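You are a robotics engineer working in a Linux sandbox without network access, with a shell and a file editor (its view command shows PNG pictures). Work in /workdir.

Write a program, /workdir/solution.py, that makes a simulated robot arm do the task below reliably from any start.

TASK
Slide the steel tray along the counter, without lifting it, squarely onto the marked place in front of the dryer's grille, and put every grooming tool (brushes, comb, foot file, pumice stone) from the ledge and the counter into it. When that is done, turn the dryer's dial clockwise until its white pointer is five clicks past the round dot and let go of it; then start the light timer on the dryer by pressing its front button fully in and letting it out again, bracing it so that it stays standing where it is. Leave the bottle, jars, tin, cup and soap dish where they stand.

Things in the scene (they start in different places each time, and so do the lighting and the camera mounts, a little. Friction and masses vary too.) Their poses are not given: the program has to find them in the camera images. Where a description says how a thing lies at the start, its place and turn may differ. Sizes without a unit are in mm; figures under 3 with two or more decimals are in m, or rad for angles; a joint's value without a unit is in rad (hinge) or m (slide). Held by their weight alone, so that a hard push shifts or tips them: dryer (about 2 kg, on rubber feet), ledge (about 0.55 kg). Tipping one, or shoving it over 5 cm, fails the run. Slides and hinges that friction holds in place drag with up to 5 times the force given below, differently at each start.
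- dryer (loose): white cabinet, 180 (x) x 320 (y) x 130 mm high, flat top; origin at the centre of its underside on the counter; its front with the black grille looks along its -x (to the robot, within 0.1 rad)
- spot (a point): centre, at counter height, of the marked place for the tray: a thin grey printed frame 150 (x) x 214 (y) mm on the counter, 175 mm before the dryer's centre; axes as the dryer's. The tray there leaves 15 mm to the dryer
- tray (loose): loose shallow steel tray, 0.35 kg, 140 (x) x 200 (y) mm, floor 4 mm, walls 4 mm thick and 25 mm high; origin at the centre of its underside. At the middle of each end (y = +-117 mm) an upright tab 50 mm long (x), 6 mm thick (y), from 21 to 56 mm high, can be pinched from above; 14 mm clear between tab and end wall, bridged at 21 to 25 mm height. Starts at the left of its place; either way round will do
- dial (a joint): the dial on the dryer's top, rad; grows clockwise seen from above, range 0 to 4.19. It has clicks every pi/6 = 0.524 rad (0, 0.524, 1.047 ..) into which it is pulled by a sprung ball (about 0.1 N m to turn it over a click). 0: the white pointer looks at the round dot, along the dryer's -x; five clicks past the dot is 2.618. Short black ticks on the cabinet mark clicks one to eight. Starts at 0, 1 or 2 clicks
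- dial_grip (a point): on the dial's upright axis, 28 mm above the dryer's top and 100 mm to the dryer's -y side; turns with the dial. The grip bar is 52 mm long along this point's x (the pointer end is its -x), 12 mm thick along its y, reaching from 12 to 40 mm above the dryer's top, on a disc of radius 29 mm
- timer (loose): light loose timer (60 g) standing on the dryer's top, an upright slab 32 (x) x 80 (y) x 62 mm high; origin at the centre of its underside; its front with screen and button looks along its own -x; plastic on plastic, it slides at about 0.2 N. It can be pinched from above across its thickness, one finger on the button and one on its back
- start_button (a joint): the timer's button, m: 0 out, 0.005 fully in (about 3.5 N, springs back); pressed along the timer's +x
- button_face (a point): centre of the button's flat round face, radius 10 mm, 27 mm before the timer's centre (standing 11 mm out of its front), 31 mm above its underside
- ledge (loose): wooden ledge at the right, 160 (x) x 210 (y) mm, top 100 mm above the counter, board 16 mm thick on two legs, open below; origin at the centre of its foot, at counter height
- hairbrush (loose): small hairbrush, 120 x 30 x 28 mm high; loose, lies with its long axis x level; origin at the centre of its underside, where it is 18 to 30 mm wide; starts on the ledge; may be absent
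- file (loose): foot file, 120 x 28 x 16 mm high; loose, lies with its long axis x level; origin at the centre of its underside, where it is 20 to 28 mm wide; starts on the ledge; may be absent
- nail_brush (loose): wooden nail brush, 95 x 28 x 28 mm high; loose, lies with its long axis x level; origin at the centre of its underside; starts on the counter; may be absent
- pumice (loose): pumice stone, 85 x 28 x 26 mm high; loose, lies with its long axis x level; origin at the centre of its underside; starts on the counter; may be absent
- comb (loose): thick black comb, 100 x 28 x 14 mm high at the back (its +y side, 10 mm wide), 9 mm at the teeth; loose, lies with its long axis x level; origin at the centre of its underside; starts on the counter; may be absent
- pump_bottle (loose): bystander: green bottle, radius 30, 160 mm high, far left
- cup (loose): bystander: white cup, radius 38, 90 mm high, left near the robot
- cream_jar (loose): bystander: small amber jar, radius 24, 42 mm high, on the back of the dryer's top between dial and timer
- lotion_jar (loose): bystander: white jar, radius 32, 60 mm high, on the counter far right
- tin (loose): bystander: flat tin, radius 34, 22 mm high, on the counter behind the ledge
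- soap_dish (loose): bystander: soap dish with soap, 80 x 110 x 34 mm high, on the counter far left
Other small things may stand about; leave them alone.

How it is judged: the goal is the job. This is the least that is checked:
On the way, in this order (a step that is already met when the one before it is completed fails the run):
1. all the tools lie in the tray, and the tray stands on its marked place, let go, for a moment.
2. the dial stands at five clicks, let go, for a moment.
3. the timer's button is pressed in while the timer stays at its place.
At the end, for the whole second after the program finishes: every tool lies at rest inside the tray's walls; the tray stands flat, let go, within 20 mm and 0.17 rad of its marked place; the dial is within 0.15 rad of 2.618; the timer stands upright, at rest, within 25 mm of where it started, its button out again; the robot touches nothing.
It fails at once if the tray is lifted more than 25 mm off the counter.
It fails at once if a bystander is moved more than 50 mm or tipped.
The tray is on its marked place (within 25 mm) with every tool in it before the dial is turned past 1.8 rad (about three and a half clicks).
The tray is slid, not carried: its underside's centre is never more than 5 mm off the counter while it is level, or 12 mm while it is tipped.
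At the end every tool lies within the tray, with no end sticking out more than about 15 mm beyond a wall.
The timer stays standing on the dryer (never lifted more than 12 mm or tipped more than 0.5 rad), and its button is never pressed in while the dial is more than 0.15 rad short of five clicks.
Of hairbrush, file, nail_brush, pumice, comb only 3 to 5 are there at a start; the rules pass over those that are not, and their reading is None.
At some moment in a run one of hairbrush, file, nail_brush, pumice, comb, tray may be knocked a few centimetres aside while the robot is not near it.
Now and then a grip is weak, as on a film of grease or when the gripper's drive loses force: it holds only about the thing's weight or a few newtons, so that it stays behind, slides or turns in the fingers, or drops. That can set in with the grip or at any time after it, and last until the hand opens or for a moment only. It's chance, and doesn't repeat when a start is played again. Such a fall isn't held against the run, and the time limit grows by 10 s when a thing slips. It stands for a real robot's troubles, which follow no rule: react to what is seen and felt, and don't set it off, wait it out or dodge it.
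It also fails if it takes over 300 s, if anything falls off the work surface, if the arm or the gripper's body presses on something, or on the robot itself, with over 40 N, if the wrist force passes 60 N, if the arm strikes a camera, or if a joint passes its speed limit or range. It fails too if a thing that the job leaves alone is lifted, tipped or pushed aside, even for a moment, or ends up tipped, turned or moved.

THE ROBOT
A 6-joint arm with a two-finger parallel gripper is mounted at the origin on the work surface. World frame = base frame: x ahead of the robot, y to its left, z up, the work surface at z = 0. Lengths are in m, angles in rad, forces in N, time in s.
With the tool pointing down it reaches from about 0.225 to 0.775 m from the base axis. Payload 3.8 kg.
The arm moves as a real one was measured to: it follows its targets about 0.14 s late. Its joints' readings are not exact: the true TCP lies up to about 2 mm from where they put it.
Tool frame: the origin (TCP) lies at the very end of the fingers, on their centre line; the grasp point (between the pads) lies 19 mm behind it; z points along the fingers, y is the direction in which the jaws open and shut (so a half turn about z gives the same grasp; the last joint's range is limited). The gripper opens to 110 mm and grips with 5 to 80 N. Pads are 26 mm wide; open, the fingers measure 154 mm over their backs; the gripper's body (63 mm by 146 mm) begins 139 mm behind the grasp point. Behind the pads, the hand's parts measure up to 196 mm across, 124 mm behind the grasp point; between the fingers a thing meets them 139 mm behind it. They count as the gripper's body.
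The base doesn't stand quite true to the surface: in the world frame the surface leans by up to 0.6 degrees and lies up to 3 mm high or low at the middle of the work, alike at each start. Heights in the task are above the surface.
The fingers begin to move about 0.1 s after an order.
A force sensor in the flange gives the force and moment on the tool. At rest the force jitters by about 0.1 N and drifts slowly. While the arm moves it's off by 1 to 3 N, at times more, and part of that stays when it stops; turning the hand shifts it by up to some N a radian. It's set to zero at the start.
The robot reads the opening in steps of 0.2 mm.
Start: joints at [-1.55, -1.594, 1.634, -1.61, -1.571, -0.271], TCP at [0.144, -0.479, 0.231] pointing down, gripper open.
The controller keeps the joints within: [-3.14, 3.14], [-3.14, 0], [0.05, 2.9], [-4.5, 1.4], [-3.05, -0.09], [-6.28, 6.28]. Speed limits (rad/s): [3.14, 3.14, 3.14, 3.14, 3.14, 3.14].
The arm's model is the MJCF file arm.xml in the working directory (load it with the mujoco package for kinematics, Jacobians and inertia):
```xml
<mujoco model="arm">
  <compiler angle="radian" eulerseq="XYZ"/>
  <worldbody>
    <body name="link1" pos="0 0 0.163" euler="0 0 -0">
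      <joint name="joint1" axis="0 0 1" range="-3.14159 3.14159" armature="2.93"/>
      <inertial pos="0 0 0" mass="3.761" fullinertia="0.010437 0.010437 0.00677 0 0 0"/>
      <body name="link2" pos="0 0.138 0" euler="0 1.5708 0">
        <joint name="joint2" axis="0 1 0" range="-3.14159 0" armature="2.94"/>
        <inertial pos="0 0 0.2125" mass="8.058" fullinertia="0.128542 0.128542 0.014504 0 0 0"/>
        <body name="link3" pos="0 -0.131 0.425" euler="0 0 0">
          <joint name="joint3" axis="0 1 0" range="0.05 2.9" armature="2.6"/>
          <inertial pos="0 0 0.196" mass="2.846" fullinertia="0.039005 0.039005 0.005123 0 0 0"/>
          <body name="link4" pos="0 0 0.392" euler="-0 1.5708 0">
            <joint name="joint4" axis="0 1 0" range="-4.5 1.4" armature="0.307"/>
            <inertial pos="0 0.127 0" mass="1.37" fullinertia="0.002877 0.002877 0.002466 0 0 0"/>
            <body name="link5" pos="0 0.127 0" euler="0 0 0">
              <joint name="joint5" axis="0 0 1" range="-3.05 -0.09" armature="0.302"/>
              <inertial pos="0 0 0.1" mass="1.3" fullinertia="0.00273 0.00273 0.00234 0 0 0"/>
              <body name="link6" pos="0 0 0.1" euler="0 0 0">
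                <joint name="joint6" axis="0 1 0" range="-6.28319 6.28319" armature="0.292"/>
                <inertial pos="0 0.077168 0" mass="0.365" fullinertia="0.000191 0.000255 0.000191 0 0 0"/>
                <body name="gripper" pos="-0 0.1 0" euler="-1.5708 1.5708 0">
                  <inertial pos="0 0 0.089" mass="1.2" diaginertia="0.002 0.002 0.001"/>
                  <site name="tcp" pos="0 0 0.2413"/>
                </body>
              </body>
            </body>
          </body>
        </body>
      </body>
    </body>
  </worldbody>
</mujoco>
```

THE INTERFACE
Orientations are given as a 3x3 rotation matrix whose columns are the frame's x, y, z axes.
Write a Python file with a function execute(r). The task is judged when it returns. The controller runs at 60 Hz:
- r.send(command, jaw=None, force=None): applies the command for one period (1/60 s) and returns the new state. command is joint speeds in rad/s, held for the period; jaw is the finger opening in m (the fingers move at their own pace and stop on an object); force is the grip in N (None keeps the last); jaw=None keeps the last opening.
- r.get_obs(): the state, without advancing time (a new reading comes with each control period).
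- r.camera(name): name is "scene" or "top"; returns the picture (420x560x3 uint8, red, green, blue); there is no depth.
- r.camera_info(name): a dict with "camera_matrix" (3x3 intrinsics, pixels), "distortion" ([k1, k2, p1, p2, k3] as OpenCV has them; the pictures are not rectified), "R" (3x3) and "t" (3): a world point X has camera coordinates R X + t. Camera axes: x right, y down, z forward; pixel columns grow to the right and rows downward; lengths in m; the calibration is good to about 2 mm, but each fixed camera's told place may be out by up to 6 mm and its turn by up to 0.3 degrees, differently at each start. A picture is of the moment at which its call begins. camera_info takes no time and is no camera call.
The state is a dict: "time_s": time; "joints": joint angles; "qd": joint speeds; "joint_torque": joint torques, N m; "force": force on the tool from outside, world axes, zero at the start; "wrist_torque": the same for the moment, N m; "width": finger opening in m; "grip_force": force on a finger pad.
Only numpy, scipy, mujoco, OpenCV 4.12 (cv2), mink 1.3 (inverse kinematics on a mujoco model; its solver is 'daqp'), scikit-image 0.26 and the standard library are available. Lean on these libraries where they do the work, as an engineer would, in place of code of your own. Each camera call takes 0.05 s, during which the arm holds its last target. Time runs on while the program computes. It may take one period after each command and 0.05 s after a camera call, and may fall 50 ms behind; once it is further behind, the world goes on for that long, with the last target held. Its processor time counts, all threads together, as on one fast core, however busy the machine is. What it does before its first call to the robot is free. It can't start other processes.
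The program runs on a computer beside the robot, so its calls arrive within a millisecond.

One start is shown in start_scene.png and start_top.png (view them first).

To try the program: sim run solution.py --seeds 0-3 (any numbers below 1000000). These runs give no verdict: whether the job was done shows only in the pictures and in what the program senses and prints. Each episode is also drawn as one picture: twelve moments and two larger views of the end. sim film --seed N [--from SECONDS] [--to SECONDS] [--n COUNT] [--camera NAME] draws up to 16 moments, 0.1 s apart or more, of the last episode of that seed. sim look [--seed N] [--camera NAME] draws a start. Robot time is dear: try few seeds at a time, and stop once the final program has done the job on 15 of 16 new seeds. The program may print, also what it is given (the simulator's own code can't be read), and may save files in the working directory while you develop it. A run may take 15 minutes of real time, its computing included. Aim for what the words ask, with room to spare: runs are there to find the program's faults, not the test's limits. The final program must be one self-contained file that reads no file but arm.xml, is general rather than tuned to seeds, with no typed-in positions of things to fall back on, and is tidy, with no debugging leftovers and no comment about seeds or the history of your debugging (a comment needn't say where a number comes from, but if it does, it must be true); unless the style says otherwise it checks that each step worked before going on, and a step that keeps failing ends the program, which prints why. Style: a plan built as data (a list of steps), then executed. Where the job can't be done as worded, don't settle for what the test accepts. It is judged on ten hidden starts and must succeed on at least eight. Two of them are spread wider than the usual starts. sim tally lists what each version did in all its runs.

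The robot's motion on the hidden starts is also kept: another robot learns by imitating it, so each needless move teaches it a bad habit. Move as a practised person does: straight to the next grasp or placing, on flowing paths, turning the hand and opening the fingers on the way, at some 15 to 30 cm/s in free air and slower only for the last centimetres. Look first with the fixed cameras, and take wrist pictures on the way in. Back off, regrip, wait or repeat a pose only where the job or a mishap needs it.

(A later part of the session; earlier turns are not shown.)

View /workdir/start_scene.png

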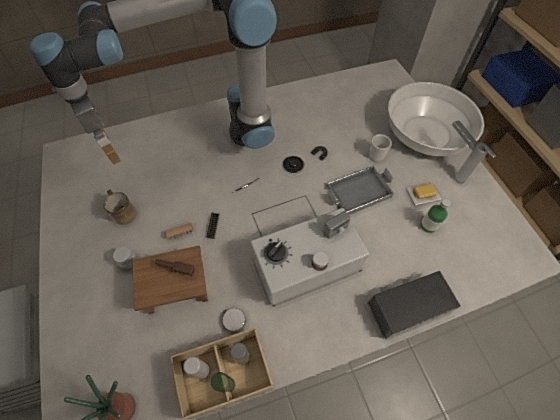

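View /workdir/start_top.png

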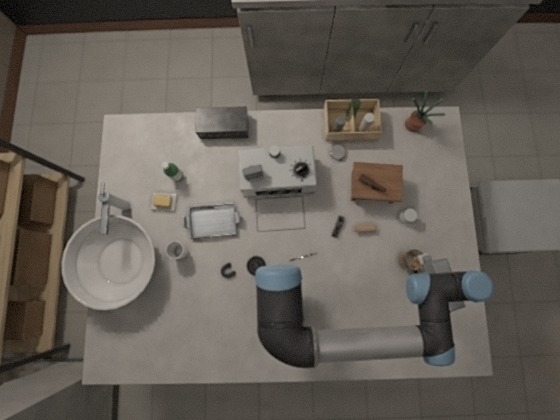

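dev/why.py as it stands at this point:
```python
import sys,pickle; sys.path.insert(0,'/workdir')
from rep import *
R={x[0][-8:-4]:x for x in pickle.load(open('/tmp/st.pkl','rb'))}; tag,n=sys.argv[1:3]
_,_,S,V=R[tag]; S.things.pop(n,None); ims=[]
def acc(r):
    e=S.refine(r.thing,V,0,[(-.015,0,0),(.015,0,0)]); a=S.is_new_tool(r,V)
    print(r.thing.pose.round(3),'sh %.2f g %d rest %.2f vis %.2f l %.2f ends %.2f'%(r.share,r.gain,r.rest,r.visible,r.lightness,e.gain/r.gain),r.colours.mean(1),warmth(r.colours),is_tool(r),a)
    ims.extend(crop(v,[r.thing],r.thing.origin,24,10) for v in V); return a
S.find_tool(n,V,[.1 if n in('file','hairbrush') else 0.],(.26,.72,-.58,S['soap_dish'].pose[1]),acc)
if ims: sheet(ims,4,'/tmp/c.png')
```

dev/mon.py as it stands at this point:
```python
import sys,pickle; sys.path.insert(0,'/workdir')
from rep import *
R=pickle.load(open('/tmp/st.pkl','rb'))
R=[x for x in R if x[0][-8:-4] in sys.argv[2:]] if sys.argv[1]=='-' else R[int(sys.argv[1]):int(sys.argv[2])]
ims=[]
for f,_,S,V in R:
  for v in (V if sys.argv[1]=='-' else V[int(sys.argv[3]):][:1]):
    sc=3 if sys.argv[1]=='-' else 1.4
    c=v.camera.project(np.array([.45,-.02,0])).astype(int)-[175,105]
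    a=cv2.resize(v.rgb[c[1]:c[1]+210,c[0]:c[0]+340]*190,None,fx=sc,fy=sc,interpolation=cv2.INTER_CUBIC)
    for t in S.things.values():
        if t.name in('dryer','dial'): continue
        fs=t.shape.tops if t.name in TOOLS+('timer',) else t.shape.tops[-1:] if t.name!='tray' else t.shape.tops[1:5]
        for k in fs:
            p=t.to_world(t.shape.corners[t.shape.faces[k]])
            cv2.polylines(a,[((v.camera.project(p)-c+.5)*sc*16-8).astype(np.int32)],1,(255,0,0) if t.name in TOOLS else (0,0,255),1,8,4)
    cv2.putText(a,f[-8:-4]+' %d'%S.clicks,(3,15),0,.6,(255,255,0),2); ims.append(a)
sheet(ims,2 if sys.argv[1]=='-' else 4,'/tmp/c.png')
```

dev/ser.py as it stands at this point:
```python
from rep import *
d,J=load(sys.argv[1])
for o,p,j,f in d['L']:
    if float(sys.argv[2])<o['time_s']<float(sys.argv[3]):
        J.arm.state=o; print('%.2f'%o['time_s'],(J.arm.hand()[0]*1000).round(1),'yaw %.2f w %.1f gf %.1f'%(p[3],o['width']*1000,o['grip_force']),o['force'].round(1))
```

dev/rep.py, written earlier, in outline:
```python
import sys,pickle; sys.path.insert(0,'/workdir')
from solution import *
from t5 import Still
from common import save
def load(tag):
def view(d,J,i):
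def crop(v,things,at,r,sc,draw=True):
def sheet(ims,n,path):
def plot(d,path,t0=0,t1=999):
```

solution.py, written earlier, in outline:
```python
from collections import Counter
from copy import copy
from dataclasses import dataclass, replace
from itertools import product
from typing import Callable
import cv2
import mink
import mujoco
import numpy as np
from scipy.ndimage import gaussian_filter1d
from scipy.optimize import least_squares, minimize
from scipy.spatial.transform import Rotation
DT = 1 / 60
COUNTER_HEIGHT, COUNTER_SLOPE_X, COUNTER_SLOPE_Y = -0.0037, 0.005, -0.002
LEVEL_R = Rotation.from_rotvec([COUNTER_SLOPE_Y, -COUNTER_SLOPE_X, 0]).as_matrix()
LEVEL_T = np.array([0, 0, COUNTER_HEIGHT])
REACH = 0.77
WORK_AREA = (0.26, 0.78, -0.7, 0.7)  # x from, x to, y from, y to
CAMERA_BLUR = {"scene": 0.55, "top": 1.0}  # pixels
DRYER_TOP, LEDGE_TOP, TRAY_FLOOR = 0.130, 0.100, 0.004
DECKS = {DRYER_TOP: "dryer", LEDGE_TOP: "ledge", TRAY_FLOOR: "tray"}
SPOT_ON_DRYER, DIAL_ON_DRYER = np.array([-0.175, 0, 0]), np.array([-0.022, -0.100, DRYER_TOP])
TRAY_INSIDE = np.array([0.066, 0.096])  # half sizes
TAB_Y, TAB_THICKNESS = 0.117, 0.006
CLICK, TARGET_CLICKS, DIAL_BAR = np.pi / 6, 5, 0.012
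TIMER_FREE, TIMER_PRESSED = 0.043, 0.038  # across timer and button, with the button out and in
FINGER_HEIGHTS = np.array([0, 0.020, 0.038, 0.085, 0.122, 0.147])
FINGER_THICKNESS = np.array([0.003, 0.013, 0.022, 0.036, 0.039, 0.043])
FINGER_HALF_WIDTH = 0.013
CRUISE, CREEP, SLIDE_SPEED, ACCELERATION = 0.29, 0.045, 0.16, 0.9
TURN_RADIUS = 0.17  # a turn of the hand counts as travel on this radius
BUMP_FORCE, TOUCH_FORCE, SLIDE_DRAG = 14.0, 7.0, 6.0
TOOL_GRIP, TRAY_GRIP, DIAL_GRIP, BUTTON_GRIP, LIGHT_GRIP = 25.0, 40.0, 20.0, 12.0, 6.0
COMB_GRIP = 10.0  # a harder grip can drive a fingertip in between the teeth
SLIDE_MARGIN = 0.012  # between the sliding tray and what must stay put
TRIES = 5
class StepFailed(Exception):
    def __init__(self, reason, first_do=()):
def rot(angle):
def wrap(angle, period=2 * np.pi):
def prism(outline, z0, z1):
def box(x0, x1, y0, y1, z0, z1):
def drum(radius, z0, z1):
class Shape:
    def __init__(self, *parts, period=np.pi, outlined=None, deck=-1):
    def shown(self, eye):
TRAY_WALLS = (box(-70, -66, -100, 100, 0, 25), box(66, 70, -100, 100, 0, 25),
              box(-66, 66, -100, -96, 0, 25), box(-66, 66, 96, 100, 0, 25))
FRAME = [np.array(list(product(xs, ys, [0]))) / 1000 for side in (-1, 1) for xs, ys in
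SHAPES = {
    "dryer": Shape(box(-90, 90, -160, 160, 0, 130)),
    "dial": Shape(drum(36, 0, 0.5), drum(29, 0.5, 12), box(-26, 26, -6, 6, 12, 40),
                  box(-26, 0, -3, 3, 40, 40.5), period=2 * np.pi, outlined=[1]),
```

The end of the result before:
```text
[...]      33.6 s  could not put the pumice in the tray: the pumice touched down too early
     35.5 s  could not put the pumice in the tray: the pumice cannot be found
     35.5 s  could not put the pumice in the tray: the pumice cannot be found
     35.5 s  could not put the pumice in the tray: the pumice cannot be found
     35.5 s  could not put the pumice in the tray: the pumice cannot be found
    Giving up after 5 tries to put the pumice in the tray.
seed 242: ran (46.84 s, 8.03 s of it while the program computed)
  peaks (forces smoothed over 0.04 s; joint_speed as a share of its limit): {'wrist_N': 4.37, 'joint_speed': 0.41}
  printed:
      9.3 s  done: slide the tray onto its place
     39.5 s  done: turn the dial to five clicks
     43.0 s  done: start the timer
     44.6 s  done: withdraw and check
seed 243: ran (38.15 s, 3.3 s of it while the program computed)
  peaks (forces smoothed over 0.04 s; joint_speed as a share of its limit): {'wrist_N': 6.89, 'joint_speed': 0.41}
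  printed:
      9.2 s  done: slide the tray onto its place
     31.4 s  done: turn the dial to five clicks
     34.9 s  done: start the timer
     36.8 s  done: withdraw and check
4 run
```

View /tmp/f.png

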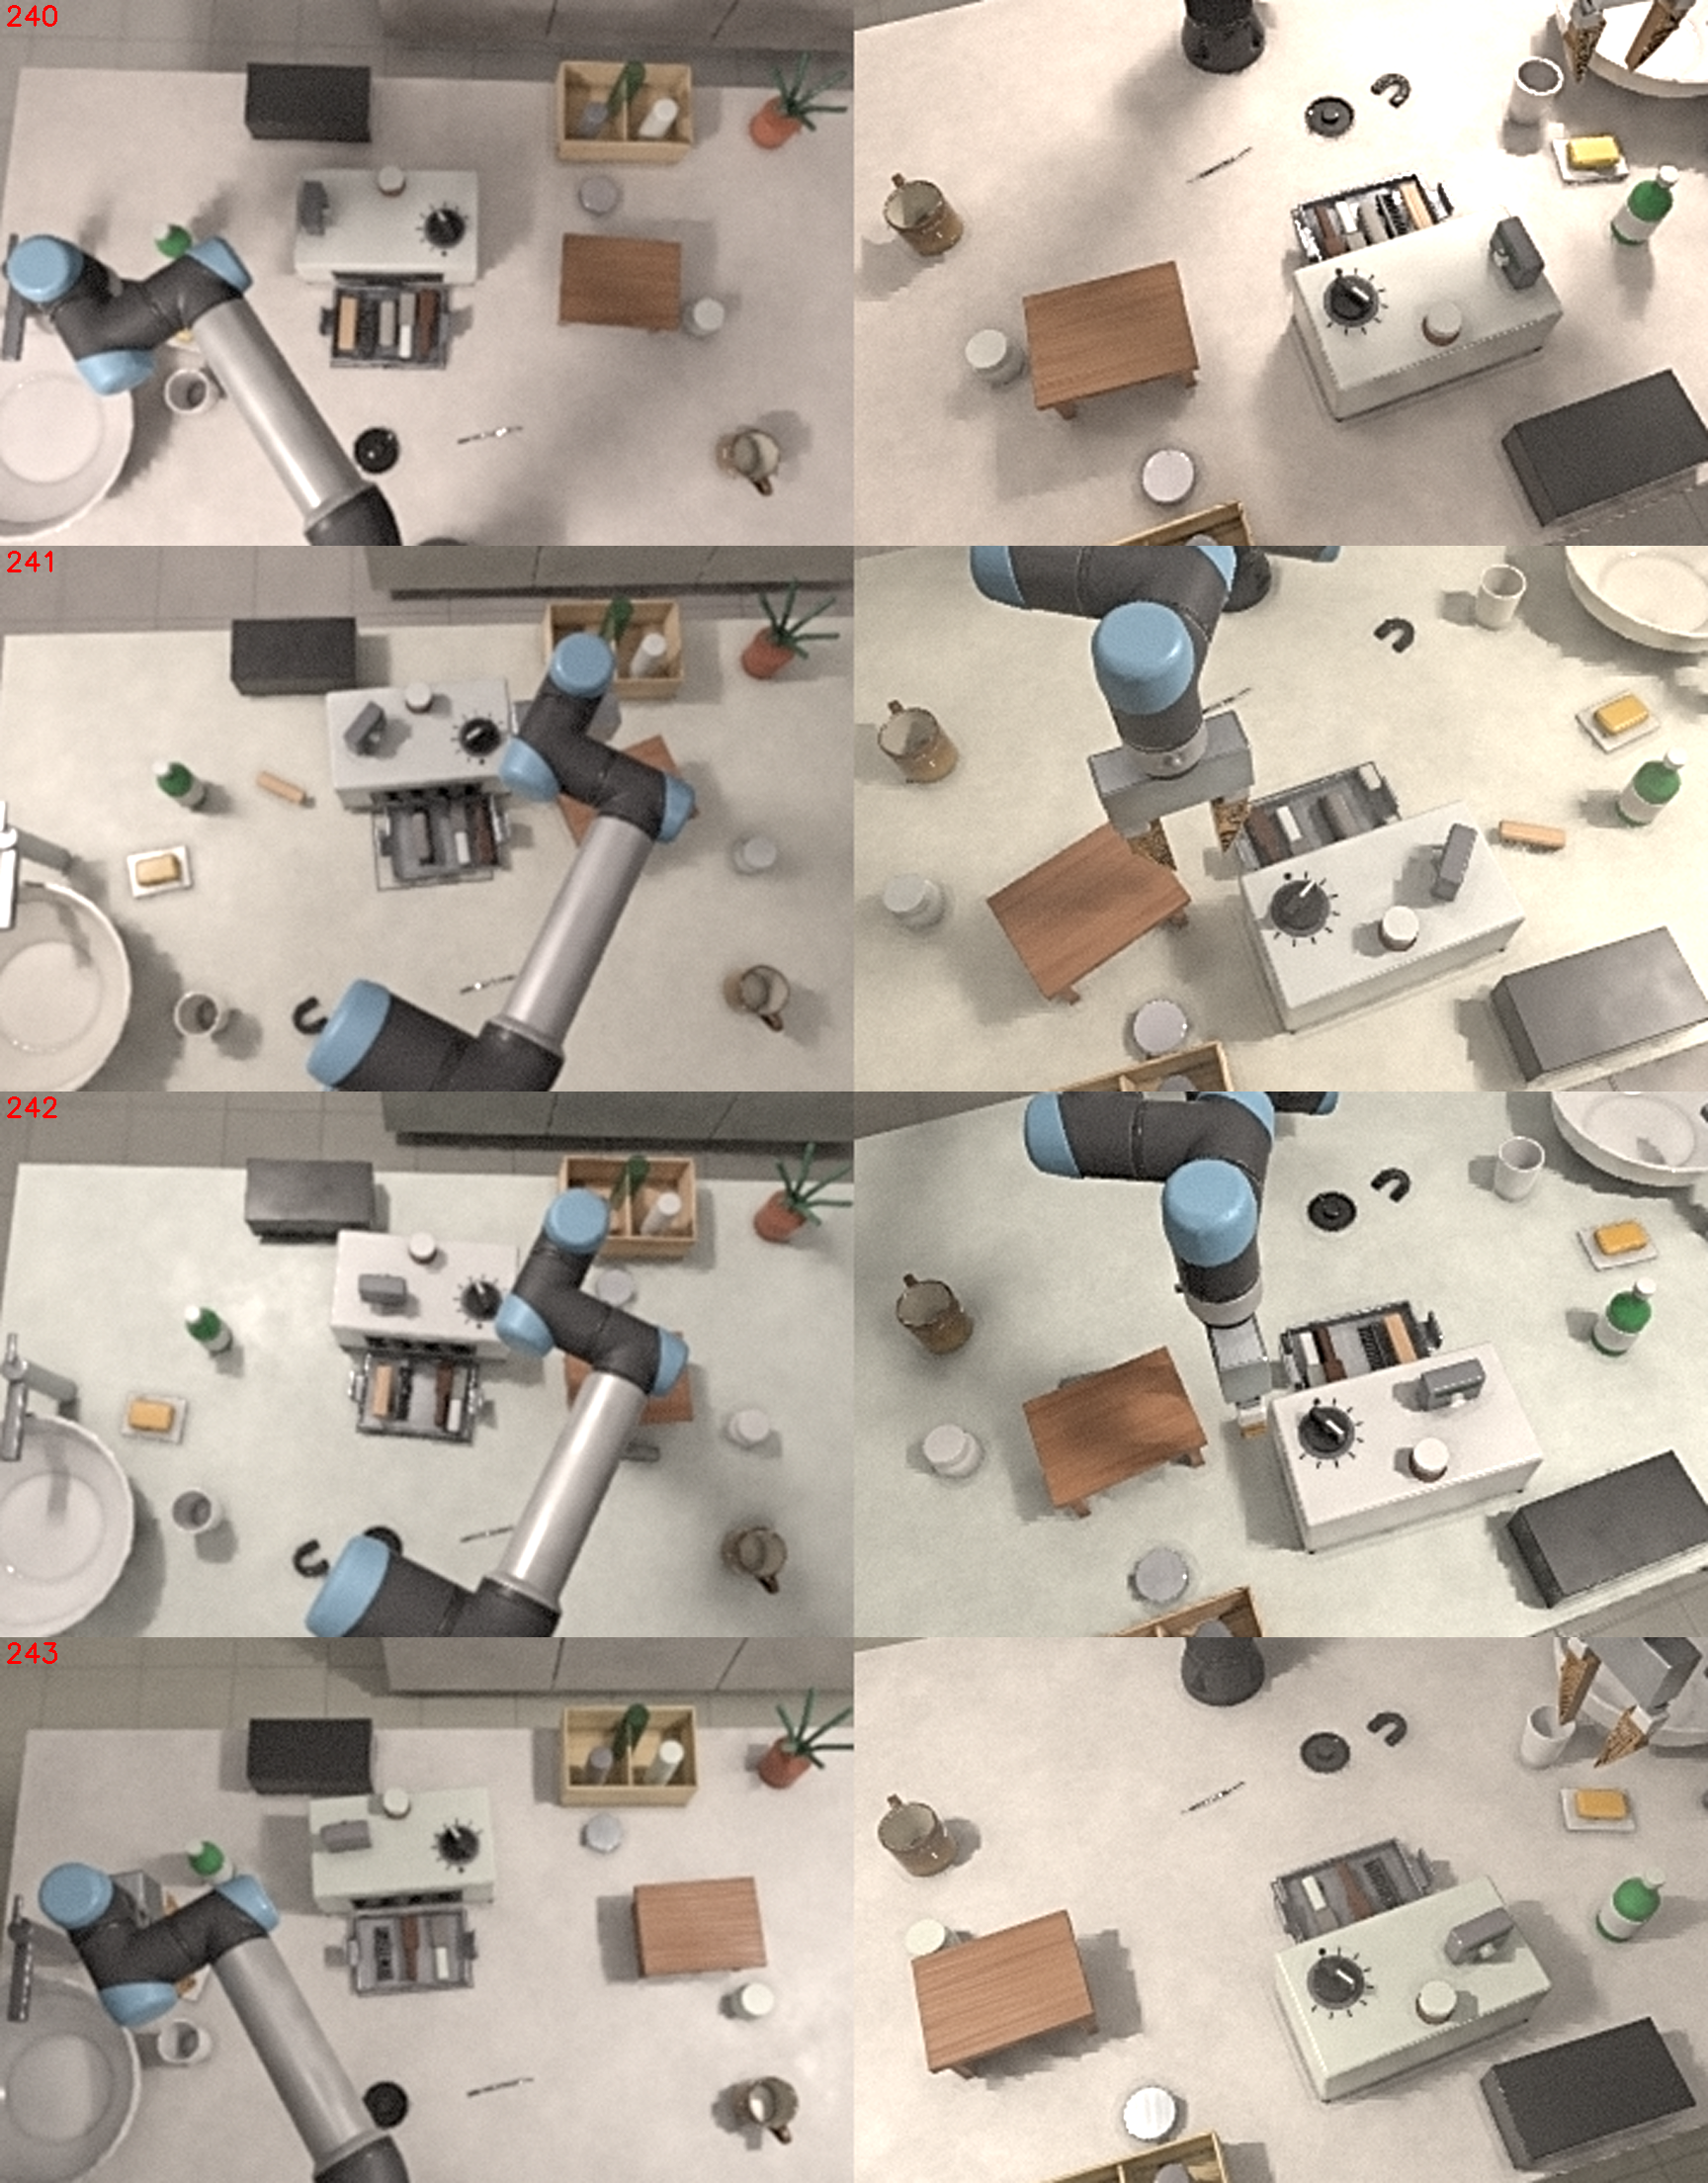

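```bash
cd /workdir && export OPENBLAS_NUM_THREADS=1 OMP_NUM_THREADS=1 PYTHONUNBUFFERED=1 && sim run dev/wrap.py --seeds 241,242 2>&1 | tail -40
```

```text
seed 241: ran (42.08 s, 8.43 s of it while the program computed)
  peaks (forces smoothed over 0.04 s; joint_speed as a share of its limit): {'wrist_N': 22.53, 'joint_speed': 0.51}
  printed:
      9.0 s  done: slide the tray onto its place
     14.1 s  done: put the file in the tray
     20.1 s  done: put the hairbrush in the tray
     25.6 s  done: put the comb in the tray
     33.2 s  could not put the pumice in the tray: the pumice touched down too early
     35.1 s  could not put the pumice in the tray: the pumice cannot be found
     35.1 s  could not put the pumice in the tray: the pumice cannot be found
     35.1 s  could not put the pumice in the tray: the pumice cannot be found
     35.1 s  could not put the pumice in the tray: the pumice cannot be found
    Giving up after 5 tries to put the pumice in the tray.
    log 9028
seed 242: ran (47.19 s, 8.28 s of it while the program computed)
  peaks (forces smoothed over 0.04 s; joint_speed as a share of its limit): {'wrist_N': 4.39, 'joint_speed': 0.41}
  printed:
     10.4 s  done: slide the tray onto its place
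     16.2 s  done: put the file in the tray
     21.6 s  done: put the hairbrush in the tray
     28.5 s  done: put the comb in the tray
     34.5 s  done: put the nail_brush in the tray
     40.1 s  done: turn the dial to five clicks
     43.5 s  done: start the timer
     45.1 s  done: withdraw and check
    log 2317
seed 241 drawn, picture: /workdir/pics/film_222_241.png
seed 242 drawn, picture: /workdir/pics/film_222_242.png
2 run
```

```bash
cd /workdir && export OPENBLAS_NUM_THREADS=1 OMP_NUM_THREADS=1 PYTHONUNBUFFERED=1 && python dev/rep.py 9028; cp /tmp/c.png /tmp/c1.png; python dev/st3.py 2317 9028; python dev/why.py 2317 pumice; cp /tmp/c.png /tmp/c2.png;  python dev/mon.py - 2317
```

View /tmp/c1.png

View /tmp/c.png

```text
5.5 tray       nv1       None
10.0 file       nv1       None
10.8 tray       nv2       None
12.5 tray       nv1       None
15.6 hairbrush  nv1       None
16.6 tray       nv2 MOVED None
18.4 tray       nv1       None
21.6 comb       nv1       share 0.35 gain 257 vis 0.48 d [0. 0. 0.]
22.4 tray       nv2       None
24.3 tray       nv1       None
28.1 pumice     nv1       None
29.0 tray       nv2       None
31.8 tray       nv1       None
35.1 tray       nv2       None
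35.1 tray       nv2       None
35.1 tray       nv2       None
35.1 tray       nv2       None
time [5.38385481 5.57145588 5.75905695]
[ 0.409 -0.336  1.503] sh 0.33 g 188 rest 0.67 vis 1.00 l 0.69 ends 0.78 [0.60579442] [0.01159425] False False
[ 0.239 -0.57   0.859] sh 0.24 g 394 rest 1.25 vis 1.00 l 0.73 ends 0.71 [0.5029659] [0.08754359] False False
```

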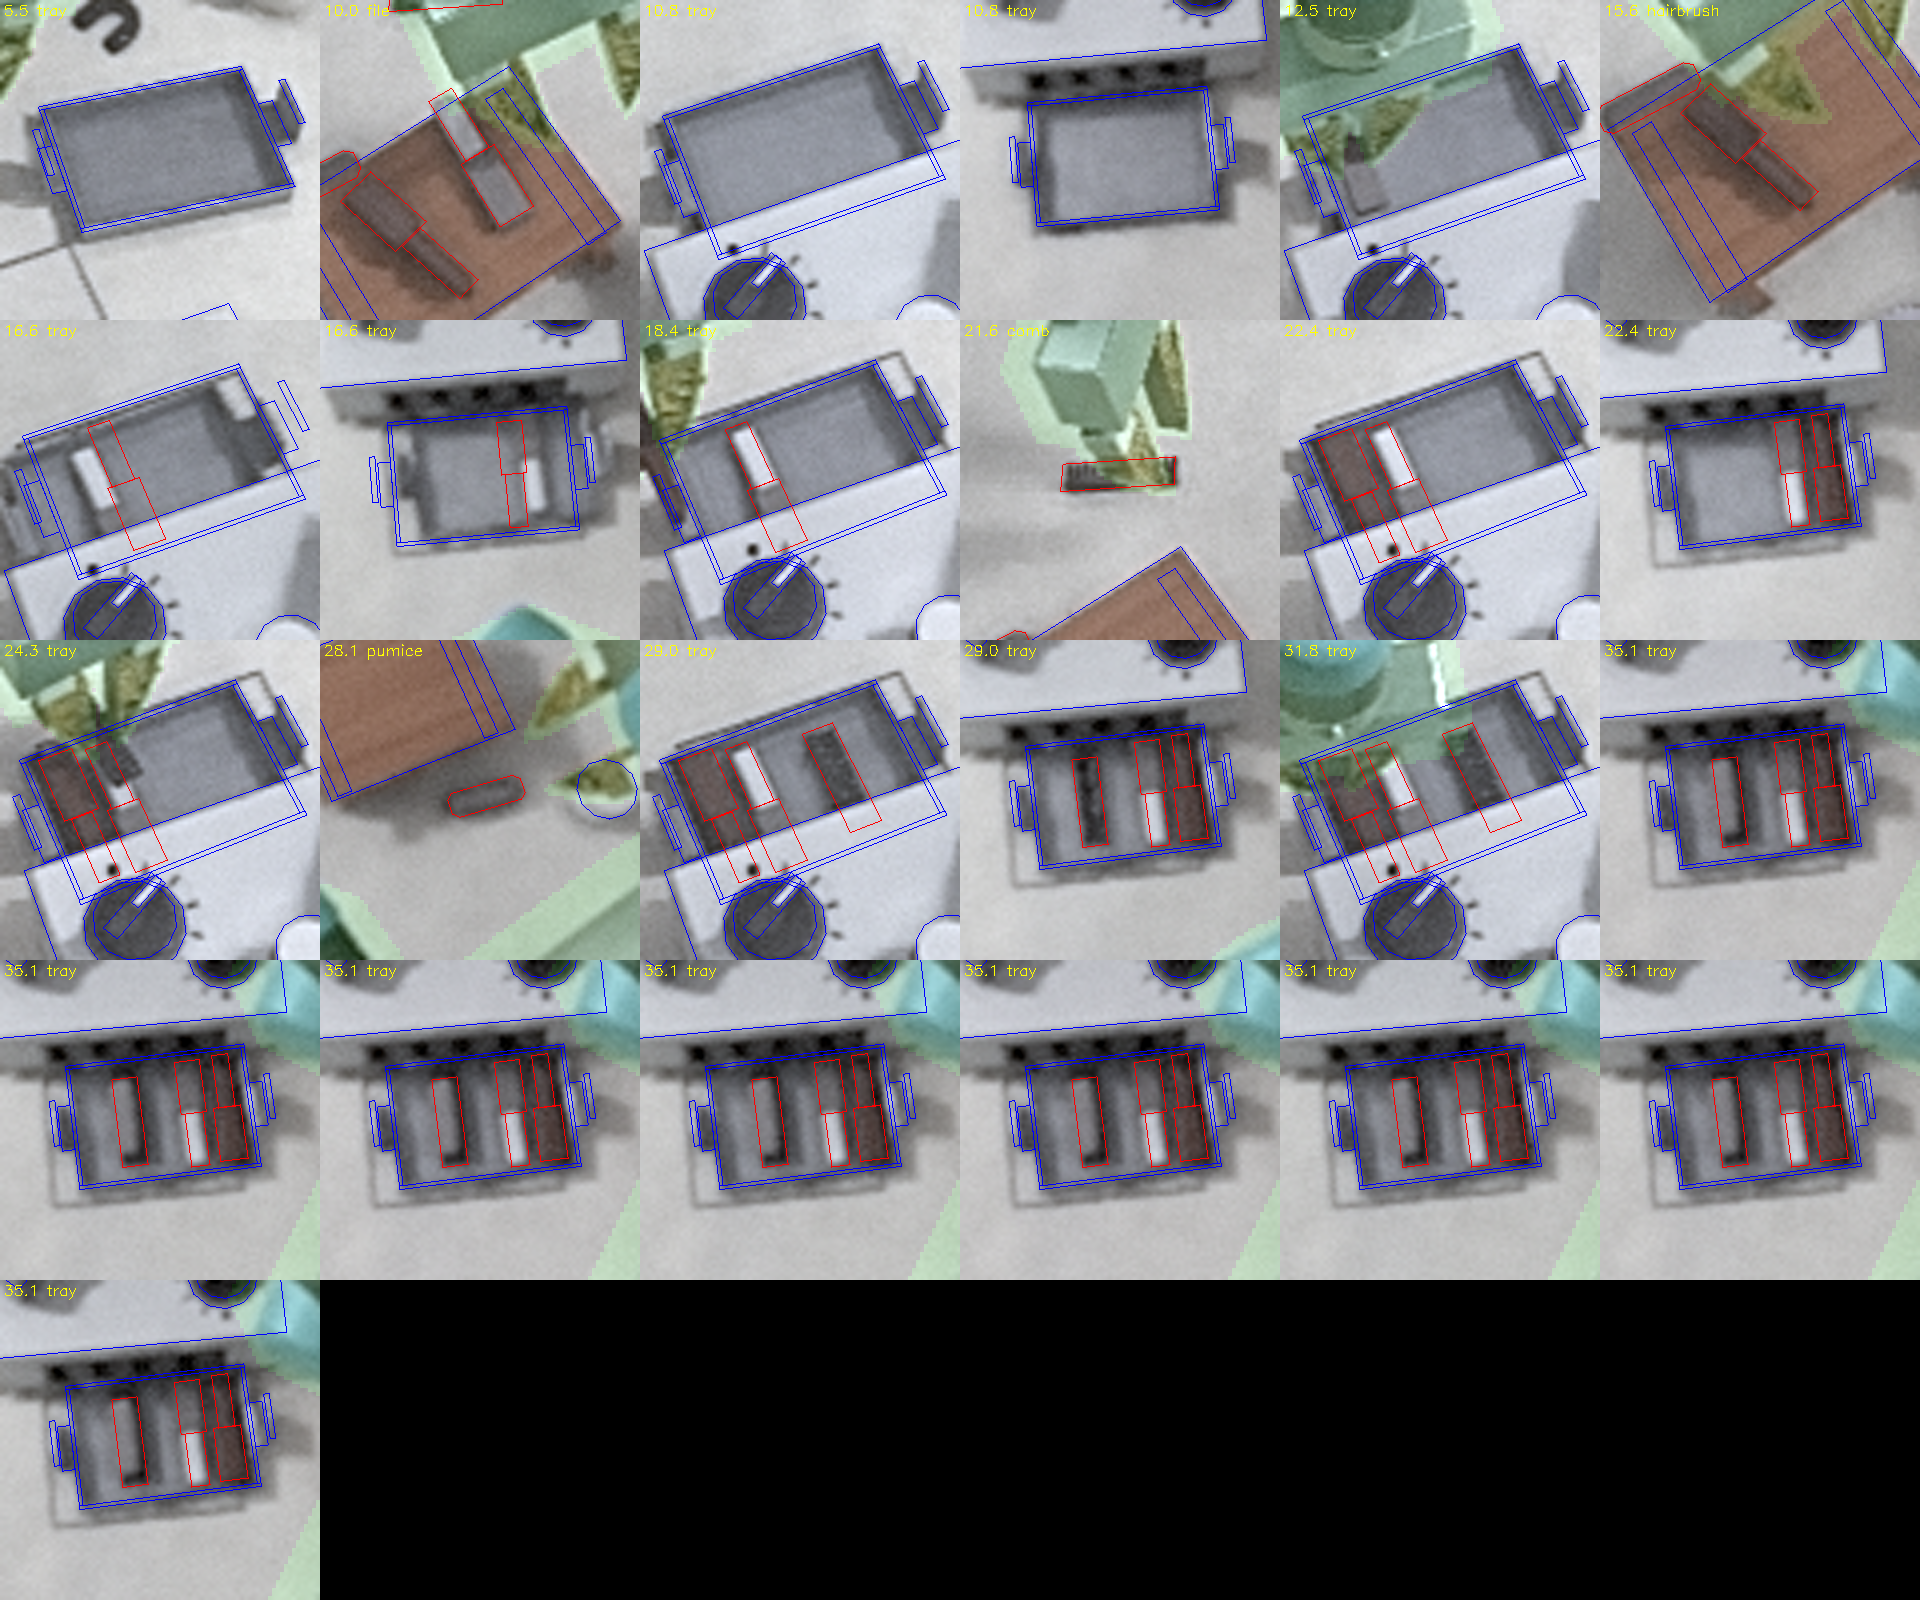

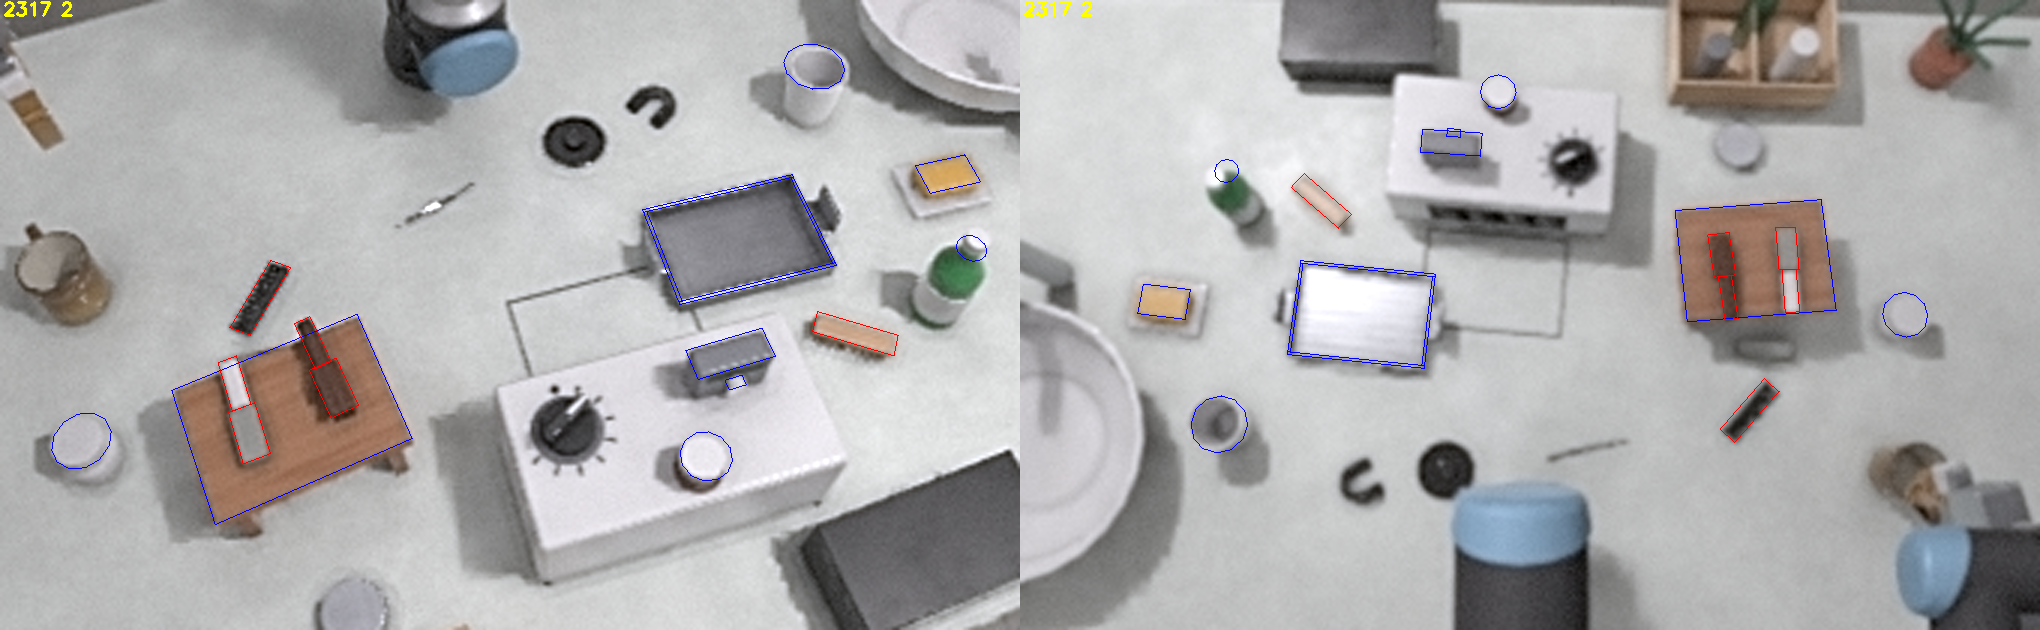

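```bash
cd /workdir && export OPENBLAS_NUM_THREADS=1 OMP_NUM_THREADS=1 PYTHONUNBUFFERED=1 && python dev/ser.py 9028 29 33.3 | awk 'NR%14==0'; cat > dev/pl.py <<'E'
from rep import *
d,J=load('9028'); S=J.scene; c=[c for c in d['calls'] if c['t']>28.9][0]; S.things={k:Thing(k,p,z) for k,(p,z) in c['things'].items()}
J.slots=tray_slots(S.tools); print(J.slots, S['tray'].pose-S.spot.pose)
l=[l for l in d['L'] if l[0]['time_s']>29.2][0]; J.arm.state=l[0]; print(l[1],J.arm.width, d['L'][-130][1])
tool=S['pumice']; g=plan_grasp(tool,S.others('pumice'),l[1][3]); print(g); del S.things['pumice']
upright=g.pose*[1,1,1,1,1,0]; shift,_,tips=tool.to_local(g.pose[:3]); upright[:3]=tool.to_world([shift,0,tips])
held=(tool.to_world(body_points(tool.shape))-upright[:3])@hand_rotation(upright); gap=.006
tray=S['tray']; axes=rot(wrap(tray.pose[2],np.pi)); grip=tool.to_local(upright[:3]); pts=np.vstack([hand_points(J.arm.width+gap,.006),held]); n=nearest_yaw(tray.pose[2],upright[3])
for yaw in (n,n+np.pi*np.sign(np.pi-n)):
  for sh in (0,.003,-.003,.037):
    pose=np.r_[(tray.origin+axes[:,1]*(J.slots['pumice']+sh))[:2],tool.pose[2]+yaw-upright[3]]; laid=Thing('pumice',pose,TRAY_FLOOR); goal=hand_pose(laid.to_world(grip+[0,0,.0022]),yaw,upright[4])
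    print('%.2f'%yaw,sh,{t.name:round(float(r),4) for t in S.others() if (r:=clearance(placed(goal,pts),[t],.005)[0])<.005})
print(J.plan_laying(tool,upright,held,gap))
E
python dev/pl.py
```

```bash
cd /workdir && export OPENBLAS_NUM_THREADS=1 OMP_NUM_THREADS=1 PYTHONUNBUFFERED=1 && python dev/st3.py >/tmp/o.txt; cat /tmp/o.txt; cp /tmp/st.pkl dev/st6.pkl; cat > dev/pc.py <<'E'
import sys,pickle; sys.path.insert(0,'/workdir')
from rep import *
import solution as so
from multiprocessing import Pool
def one(x):
    f,_,S,V=x; tag=f[-8:-4]; out=[]
    truth={n:S[n] for n in S.tools}
    if tag=='2317': truth['pumice']=Thing('pumice',np.array([.409,-.336,1.5]))
    full=dict(S.things)
    for n in('comb','nail_brush','pumice'):
        order=['comb','nail_brush','lotion_jar','pumice']; S.things={k:t for k,t in full.items() if k not in order[order.index(n):]}
        def acc(r):
            t=r.thing; e=S.refine(t,V,0,lengthwise(.015)[1:]); s=S.refine(t,V,0,[(0,-.008,0),(0,.008,0)])
            vis=[Patch(v,t,S.light,S.surroundings(t),None,S.spot).visible for v in V]
            ok=t.pose[0]>=WORK_AREA[0]-.01 and S.clear_of(['dryer',*BYSTANDERS],.025)(t.origin) and S.clear_of(['ledge','tray'],0)(t.origin) and has_tool_colours(r)
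            true=n in truth and truth[n].offset_from(t)[0]<.02
            if ok and e and s: out.append((tag,n,true,S.is_new_tool(r,V),r.share,r.gain,r.rest,r.lightness,e.gain/r.gain,s.gain/r.gain,*vis,r.colours.mean(),*t.pose[:2]))
            return False
        S.find_tool(n,V,[0.],(.26,.72,-.58,S['pump_bottle'].pose[1]+.025),acc)
    return out
if __name__=='__main__':
    O=sum(Pool(4).map(one,pickle.load(open('dev/st6.pkl','rb'))),[]); pickle.dump(O,open('/tmp/pc.pkl','wb'))
    np.set_printoptions(precision=2,suppress=True,linewidth=200)
    print('share gain rest light ends sides visS visT col x y')
    for n in('comb','nail_brush','pumice'):
        T=sorted([o for o in O if o[1]==n and o[2]],key=lambda o:o[5]); Fa=sorted([o for o in O if o[1]==n and not o[2]],key=lambda o:-o[4])
        print(n,len(T),len(Fa))
        for o in T[:14]+[o for o in T[14:] if o[4]<.45]: print('  T',o[0],o[3],np.array(o[4:]))
        for o in Fa[:25]: print('  F',o[0],o[3],np.array(o[4:]))
E
python dev/pc.py
```

```text
29.73 [ 485.6 -462.6   10. ] yaw 1.84 w 26.2 gf 24.9 [ 0.6 -0.7 -1.3]
29.96 [ 487.3 -468.5   35.6] yaw 1.84 w 26.2 gf 24.9 [ 0.1 -1.1 -3.6]
30.19 [ 490.  -473.1   94.6] yaw 1.90 w 26.2 gf 24.9 [-0.8 -2.6 -1. ]
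30.43 [ 489.3 -435.5  138.7] yaw 2.03 w 26.2 gf 24.9 [-0.2 -2.3 -0.1]
30.66 [ 489.3 -375.5  151.6] yaw 2.20 w 26.2 gf 24.9 [ 0.3 -3.1 -0.1]
30.89 [ 491.5 -315.6  149.4] yaw 2.40 w 26.2 gf 24.9 [ 1.2 -0.1 -0.7]
31.12 [ 495.8 -257.8  140.6] yaw 2.60 w 26.2 gf 24.9 [ 3.1 -1.3 -0.7]
31.36 [ 502.  -201.2  128.2] yaw 2.80 w 26.2 gf 24.9 [ 4.2 -0.8 -0.8]
31.59 [ 510.4 -144.7  112.9] yaw 2.98 w 26.2 gf 24.9 [ 3.9 -1.9 -1.5]
31.82 [521.  -87.5  95. ] yaw 3.13 w 26.2 gf 24.9 [ 4.5 -2.9 -1.5]
32.11 [534.8 -28.   74. ] yaw 3.23 w 26.2 gf 24.9 [ 6.6 -0.  -0.8]
32.34 [549.4  24.3  53.1] yaw 3.25 w 26.2 gf 24.9 [ 6.2  0.9 -1.5]
32.58 [553.2  40.8  37.6] yaw 3.25 w 26.2 gf 24.9 [ 6.1 -0.5  0.2]
32.81 [553.3  41.5  26.6] yaw 3.25 w 26.2 gf 24.9 [ 6.4  1.2 12.3]
33.04 [553.3  41.6  27.6] yaw 3.25 w 26.2 gf 24.9 [ 5.9 -0.2 -1.4]
{'hairbrush': np.float64(-0.07138461538461538), 'file': np.float64(-0.03469230769230769), 'pumice': np.float64(0.0010000000000000148), 'comb': np.float64(0.03669230769230769), 'nail_brush': np.float64(0.07238461538461538)} [ 0.01279534 -0.02212282  3.17756018]
[ 0.48561824 -0.46237434  0.009       1.84199348 -0.24        0.        ] 0.026199 [ 0.55330775  0.04147076  0.02142389  3.25149425 -0.24        0.        ]
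Grasp(pose=array([ 0.48561824, -0.46237434,  0.009     ,  1.84199348, -0.24      ,
        0.        ]), opening=np.float64(0.056), room=np.float64(0.007819013033337955))
3.25 0 {'dryer': -0.0026, 'tray': 0.0022, 'file': -0.0004, 'comb': 0.0019}
3.25 0.003 {'dryer': -0.0025, 'tray': 0.0022, 'file': 0.0026, 'comb': -0.0004}
3.25 -0.003 {'dryer': -0.0027, 'tray': 0.0022, 'file': -0.0021, 'comb': 0.0032}
3.25 0.037 {'dryer': -0.0012, 'tray': 0.0022, 'comb': -0.0013}
0.11 0 {'tray': 0.0022, 'file': 0.0036, 'comb': 0.0019}
0.11 0.003 {'tray': 0.0022, 'comb': -0.0004}
0.11 -0.003 {'tray': 0.0022, 'file': 0.0006, 'comb': 0.0032}
0.11 0.037 {'tray': 0.0022, 'comb': -0.0013}
(Thing(name='pumice', pose=array([0.52209148, 0.03802616, 3.25149425]), z=0.004), array([ 0.55330775,  0.04147076,  0.0152    ,  3.25149425, -0.24      ,
        0.        ]))
```

```text
time [3.28533023 4.44801309 6.20741689]
share gain rest light ends sides visS visT col x y
comb 155 26
  T n684 True [  0.61 588.6    0.59   0.52   0.7    0.54   0.07   1.     0.46   0.48  -0.34]
  T n351 True [   0.63 1050.03    0.57    0.41    0.54    0.49    0.27    1.      0.37    0.41   -0.38]
  T n523 False [   0.43 1052.34    1.05    0.47    1.32    0.45    0.97    1.      0.4     0.39   -0.42]
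  T n576 False [   0.41 1062.27    1.22    0.33    1.4     0.58    1.      0.99    0.32    0.5     0.35]
  T g067 True [   0.64 1114.55    0.63    0.32    0.62    0.48    0.23    1.      0.39    0.59    0.28]
  T g102 True [   0.59 1201.12    0.97    0.27    1.43    0.85    0.71    0.99    0.35    0.56    0.33]
  T g051 True [   0.62 1239.54    0.61    0.36    0.65    0.61    0.56    1.      0.41    0.4    -0.25]
  T n624 True [   0.6  1254.56    0.86    0.35    1.3     0.52    0.53    1.      0.32    0.36   -0.4 ]
  T g057 True [   0.67 1258.34    0.61    0.43    0.77    0.55    0.38    1.      0.46    0.36   -0.25]
  T n669 True [   0.67 1273.77    0.59    0.31    0.71    0.6     0.54    1.      0.27    0.39   -0.38]
  T g034 True [   0.72 1368.54    0.5     0.31    0.71    0.52    0.45    1.      0.31    0.38   -0.39]
  T n989 True [   0.74 1375.03    0.47    0.41    0.75    0.56    0.4     1.      0.44    0.33   -0.35]
  T n544 True [   0.72 1379.6     0.56    0.29    0.69    0.52    0.34    1.      0.36    0.42   -0.25]
  T g103 True [   0.65 1380.99    0.67    0.24    0.77    0.63    0.59    1.      0.36    0.3    -0.31]
  F n994 False [   0.66 1548.64    0.69    0.55    0.87    0.68    0.76    1.      0.63    0.66    0.28]
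  F n669 False [   0.64 1675.36    0.68    0.53    0.88    0.67    1.      1.      0.66    0.51    0.39]
  F g005 False [   0.63 1850.88    0.96    0.49    0.84    0.82    0.84    0.83    0.67    0.51    0.4 ]
  F g010 False [   0.58 1784.14    0.87    0.5     0.88    0.59    1.      1.      0.64    0.35   -0.32]
  F n660 True [   0.58 1214.08    1.09    0.4     1.28    0.6     0.52    0.93    0.42    0.59    0.31]
  F g094 True [  0.54 966.88   0.99   0.46   1.34   0.56   0.43   1.     0.39   0.43  -0.35]
  F n701 True [   0.54 1493.99    0.86    0.32    1.36    0.29    0.99    1.      0.36    0.35   -0.4 ]
  F n576 False [   0.54 1762.68    1.08    0.51    0.86    0.91    0.97    1.      0.73    0.32   -0.35]
  F g089 False [   0.54 1445.92    0.85    0.52    0.88    0.65    1.      1.      0.56    0.3    -0.3 ]
  F n384 True [   0.51 1348.7     1.3     0.31    1.25    0.18    0.95    0.91    0.35    0.62    0.27]
  F n622 True [   0.5  1229.65    1.19    0.34    1.22    0.58    0.65    1.      0.34    0.42   -0.44]
  F n622 True [   0.5  1394.97    0.92    0.38    1.36    0.39    1.      1.      0.4     0.37   -0.42]
  F n983 True [   0.47 1355.7     1.01    0.29    1.38    0.2     1.      1.      0.37    0.36   -0.4 ]
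  F n194 True [   0.44 1182.43    1.14    0.31    1.51    0.3     1.      1.      0.37    0.52    0.38]
  F g107 False [   0.44 1844.57    1.57    0.49    0.96    0.98    1.      1.      0.81    0.4    -0.47]
  F g067 False [   0.43 1262.06    1.15    0.5     0.89    0.81    1.      1.      0.5     0.37   -0.26]
  F g086 False [  0.39 898.05   1.25   0.51   0.73   0.81   0.59   0.87   0.67   0.43  -0.47]
  F g094 True [  0.39 911.13   1.06   0.33   1.28   0.3    0.87   1.     0.41   0.39  -0.38]
  F n384 False [  0.38 891.35   1.45   0.31   1.25   0.64   0.73   1.     0.37   0.66   0.25]
  F 8228 False [  0.37 535.19   1.07   0.54   0.98   0.81   0.17   0.77   0.68   0.37  -0.53]
  F 4347 True [   0.37 1108.85    1.31    0.35    1.43    0.14    1.      1.      0.37    0.39   -0.48]
  F g086 False [  0.34 770.47   1.13   0.44   1.26   0.29   0.76   1.     0.51   0.33  -0.35]
  F g003 False [  0.32 975.82   1.33   0.39   1.45   0.08   1.     1.     0.44   0.39  -0.49]
  F g040 False [  0.27 686.57   1.26   0.41   1.74   0.24   1.     1.     0.5    0.37  -0.21]
  F 9017 False [  0.26 610.51   1.29   0.55   1.91   0.37   0.97   1.     0.62   0.57   0.38]
nail_brush 142 1
  T g008 True [  0.64 504.8    0.44   0.83   0.62   0.66   0.13   0.75   0.77   0.44  -0.34]
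  T g050 True [  0.4  712.33   0.82   0.66   0.44   0.72   0.74   1.     0.77   0.37  -0.26]
  T g016 True [  0.69 805.87   0.37   0.8    0.64   0.7    0.19   1.     0.78   0.46  -0.44]
  T g100 True [  0.69 808.23   0.35   0.86   0.74   0.66   0.26   1.     0.81   0.39  -0.34]
  T n081 True [  0.65 817.27   0.5    0.8    0.67   0.71   0.35   1.     0.79   0.44  -0.36]
  T g039 True [  0.56 823.     0.64   0.75   0.78   0.61   0.48   1.     0.67   0.47  -0.22]
  T g074 True [  0.58 872.73   0.63   0.86   0.7    0.73   0.4    1.     0.89   0.39  -0.21]
  T n937 True [  0.64 877.52   0.56   0.85   0.68   0.71   0.29   0.99   0.82   0.43  -0.35]
  T n143 True [  0.52 905.32   0.62   0.77   0.74   0.67   0.9    1.     0.75   0.6    0.38]
  T g046 True [  0.62 938.68   0.53   0.75   0.75   0.69   0.39   1.     0.73   0.44  -0.32]
  T n263 True [  0.53 945.93   0.71   0.81   0.7    0.64   0.49   1.     0.94   0.43  -0.34]
  T n541 True [  0.56 975.85   0.65   0.96   0.71   0.56   0.62   1.     0.92   0.42  -0.32]
  T g014 True [  0.47 993.71   0.76   0.76   0.7    0.66   0.99   1.     0.7    0.64   0.31]
  T n730 True [  0.59 999.35   0.52   0.84   0.84   0.75   0.81   1.     0.68   0.35  -0.37]
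  F g070 False [  0.17 399.94   1.51   0.54   0.98   0.51   1.     0.6    0.54   0.25  -0.55]
pumice 147 56
  T 2317 False [  0.33 188.7    0.67   0.69   0.78   0.6    0.03   1.     0.61   0.41  -0.34]
  T g036 True [  0.4  305.5    0.65   0.83   0.45   0.56   0.14   1.     0.79   0.4   -0.27]
  T g102 True [  0.56 566.85   0.51   0.71   0.6    0.67   0.24   1.     0.7    0.39  -0.35]
  T n143 True [  0.52 680.14   0.63   0.71   0.6    0.71   0.52   1.     0.72   0.39  -0.19]
  T 3229 True [  0.51 707.93   0.54   0.52   0.51   0.61   1.     1.     0.5    0.66   0.28]
  T g056 True [  0.54 720.94   0.58   0.68   0.71   0.63   0.57   1.     0.66   0.34  -0.41]
  T 2541 True [  0.51 730.59   0.54   0.83   0.64   0.7    1.     1.     0.8    0.39  -0.19]
  T n355 True [  0.61 804.61   0.46   0.7    0.68   0.66   0.8    1.     0.64   0.63   0.23]
  T 9028 True [  0.65 849.69   0.45   0.58   0.72   0.61   0.36   1.     0.54   0.48  -0.43]
  T 9470 True [  0.59 865.51   0.52   0.74   0.84   0.66   0.74   1.     0.77   0.45  -0.22]
  T 2993 True [  0.47 877.6    0.72   0.76   0.6    0.72   1.     1.     0.74   0.36  -0.38]
  T g091 True [  0.51 878.15   0.67   0.75   0.77   0.61   1.     1.     0.71   0.4   -0.21]
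  T g073 True [  0.49 884.35   0.86   0.69   0.56   0.82   0.5    1.     0.75   0.43  -0.35]
  T g105 True [  0.62 900.49   0.48   0.74   0.77   0.71   0.81   1.     0.68   0.4   -0.43]
  F n982 False [  0.47 703.47   0.71   0.72   0.91   0.81   0.98   0.99   0.68   0.34   0.53]
  F 3229 False [  0.46 172.77   0.53   0.87   0.8    0.63   0.     0.85   0.77   0.52  -0.28]
  F n162 True [  0.43 417.67   0.64   0.8    0.55   0.68   0.58   0.53   0.75   0.56  -0.16]
  F n869 False [  0.41 624.68   0.7    0.81   0.91   0.84   1.     1.     0.74   0.26   0.49]
  F g063 False [  0.4  644.62   0.78   0.76   0.88   0.78   1.     1.     0.72   0.26   0.5 ]
  F g057 False [  0.4  256.05   0.58   0.72   0.91   0.65   0.81   0.61   0.66   0.55  -0.19]
  F g079 False [  0.39 628.84   0.77   0.76   1.13   0.84   1.     1.     0.61   0.3    0.52]
  F g012 False [  0.39 185.14   0.52   0.63   0.37   0.54   0.93   0.42   0.59   0.63  -0.27]
  F n222 False [  0.39 544.99   0.66   0.78   0.78   0.74   1.     1.     0.7    0.25  -0.1 ]
  F g100 False [  0.38 534.43   0.84   0.71   0.91   0.78   1.     0.75   0.62   0.34   0.52]
  F g111 False [  0.38 501.54   0.68   0.77   1.11   0.84   1.     1.     0.62   0.29   0.52]
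  F n730 True [  0.38 478.36   0.61   0.82   0.76   0.54   1.     1.     0.75   0.26  -0.1 ]
  F g005 False [  0.38 688.21   0.91   0.76   1.06   0.79   1.     1.     0.64   0.26   0.5 ]
  F g008 False [  0.36 559.55   0.78   0.72   0.86   0.72   1.     1.     0.62   0.26   0.5 ]
  F g096 False [  0.36 168.6    0.81   0.7    0.71   0.8    0.     0.87   0.64   0.51  -0.31]
  F g049 False [  0.35 589.64   0.87   0.73   0.82   0.75   1.     1.     0.65   0.27   0.49]
  F g066 False [  0.35 118.15   0.3    0.87   0.41   0.48   0.37   0.66   0.74   0.54  -0.22]
  F g090 False [  0.34 445.01   0.7    0.75   0.91   0.69   1.     1.     0.64   0.25   0.51]
  F n669 False [  0.33 505.13   0.82   0.79   1.1    0.85   1.     1.     0.66   0.34   0.53]
  F 3506 False [  0.33 159.19   0.4    0.94   0.74   0.64   0.82   0.63   0.93   0.59  -0.28]
  F n989 False [  0.32 803.37   1.31   0.56   0.92   0.82   1.     1.     0.77   0.33   0.59]
  F g098 False [  0.32 327.56   0.6    0.81   0.8    0.76   0.92   1.     0.75   0.27   0.51]
  F g058 False [  0.31 790.29   1.4    0.62   0.89   0.78   1.     1.     0.68   0.29   0.54]
  F g043 False [  0.3  217.37   0.59   0.82   0.62   0.7    0.49   0.71   0.85   0.45  -0.16]
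  F g103 False [  0.28 368.61   0.78   0.8    0.86   0.57   1.     1.     0.72   0.31   0.5 ]
```

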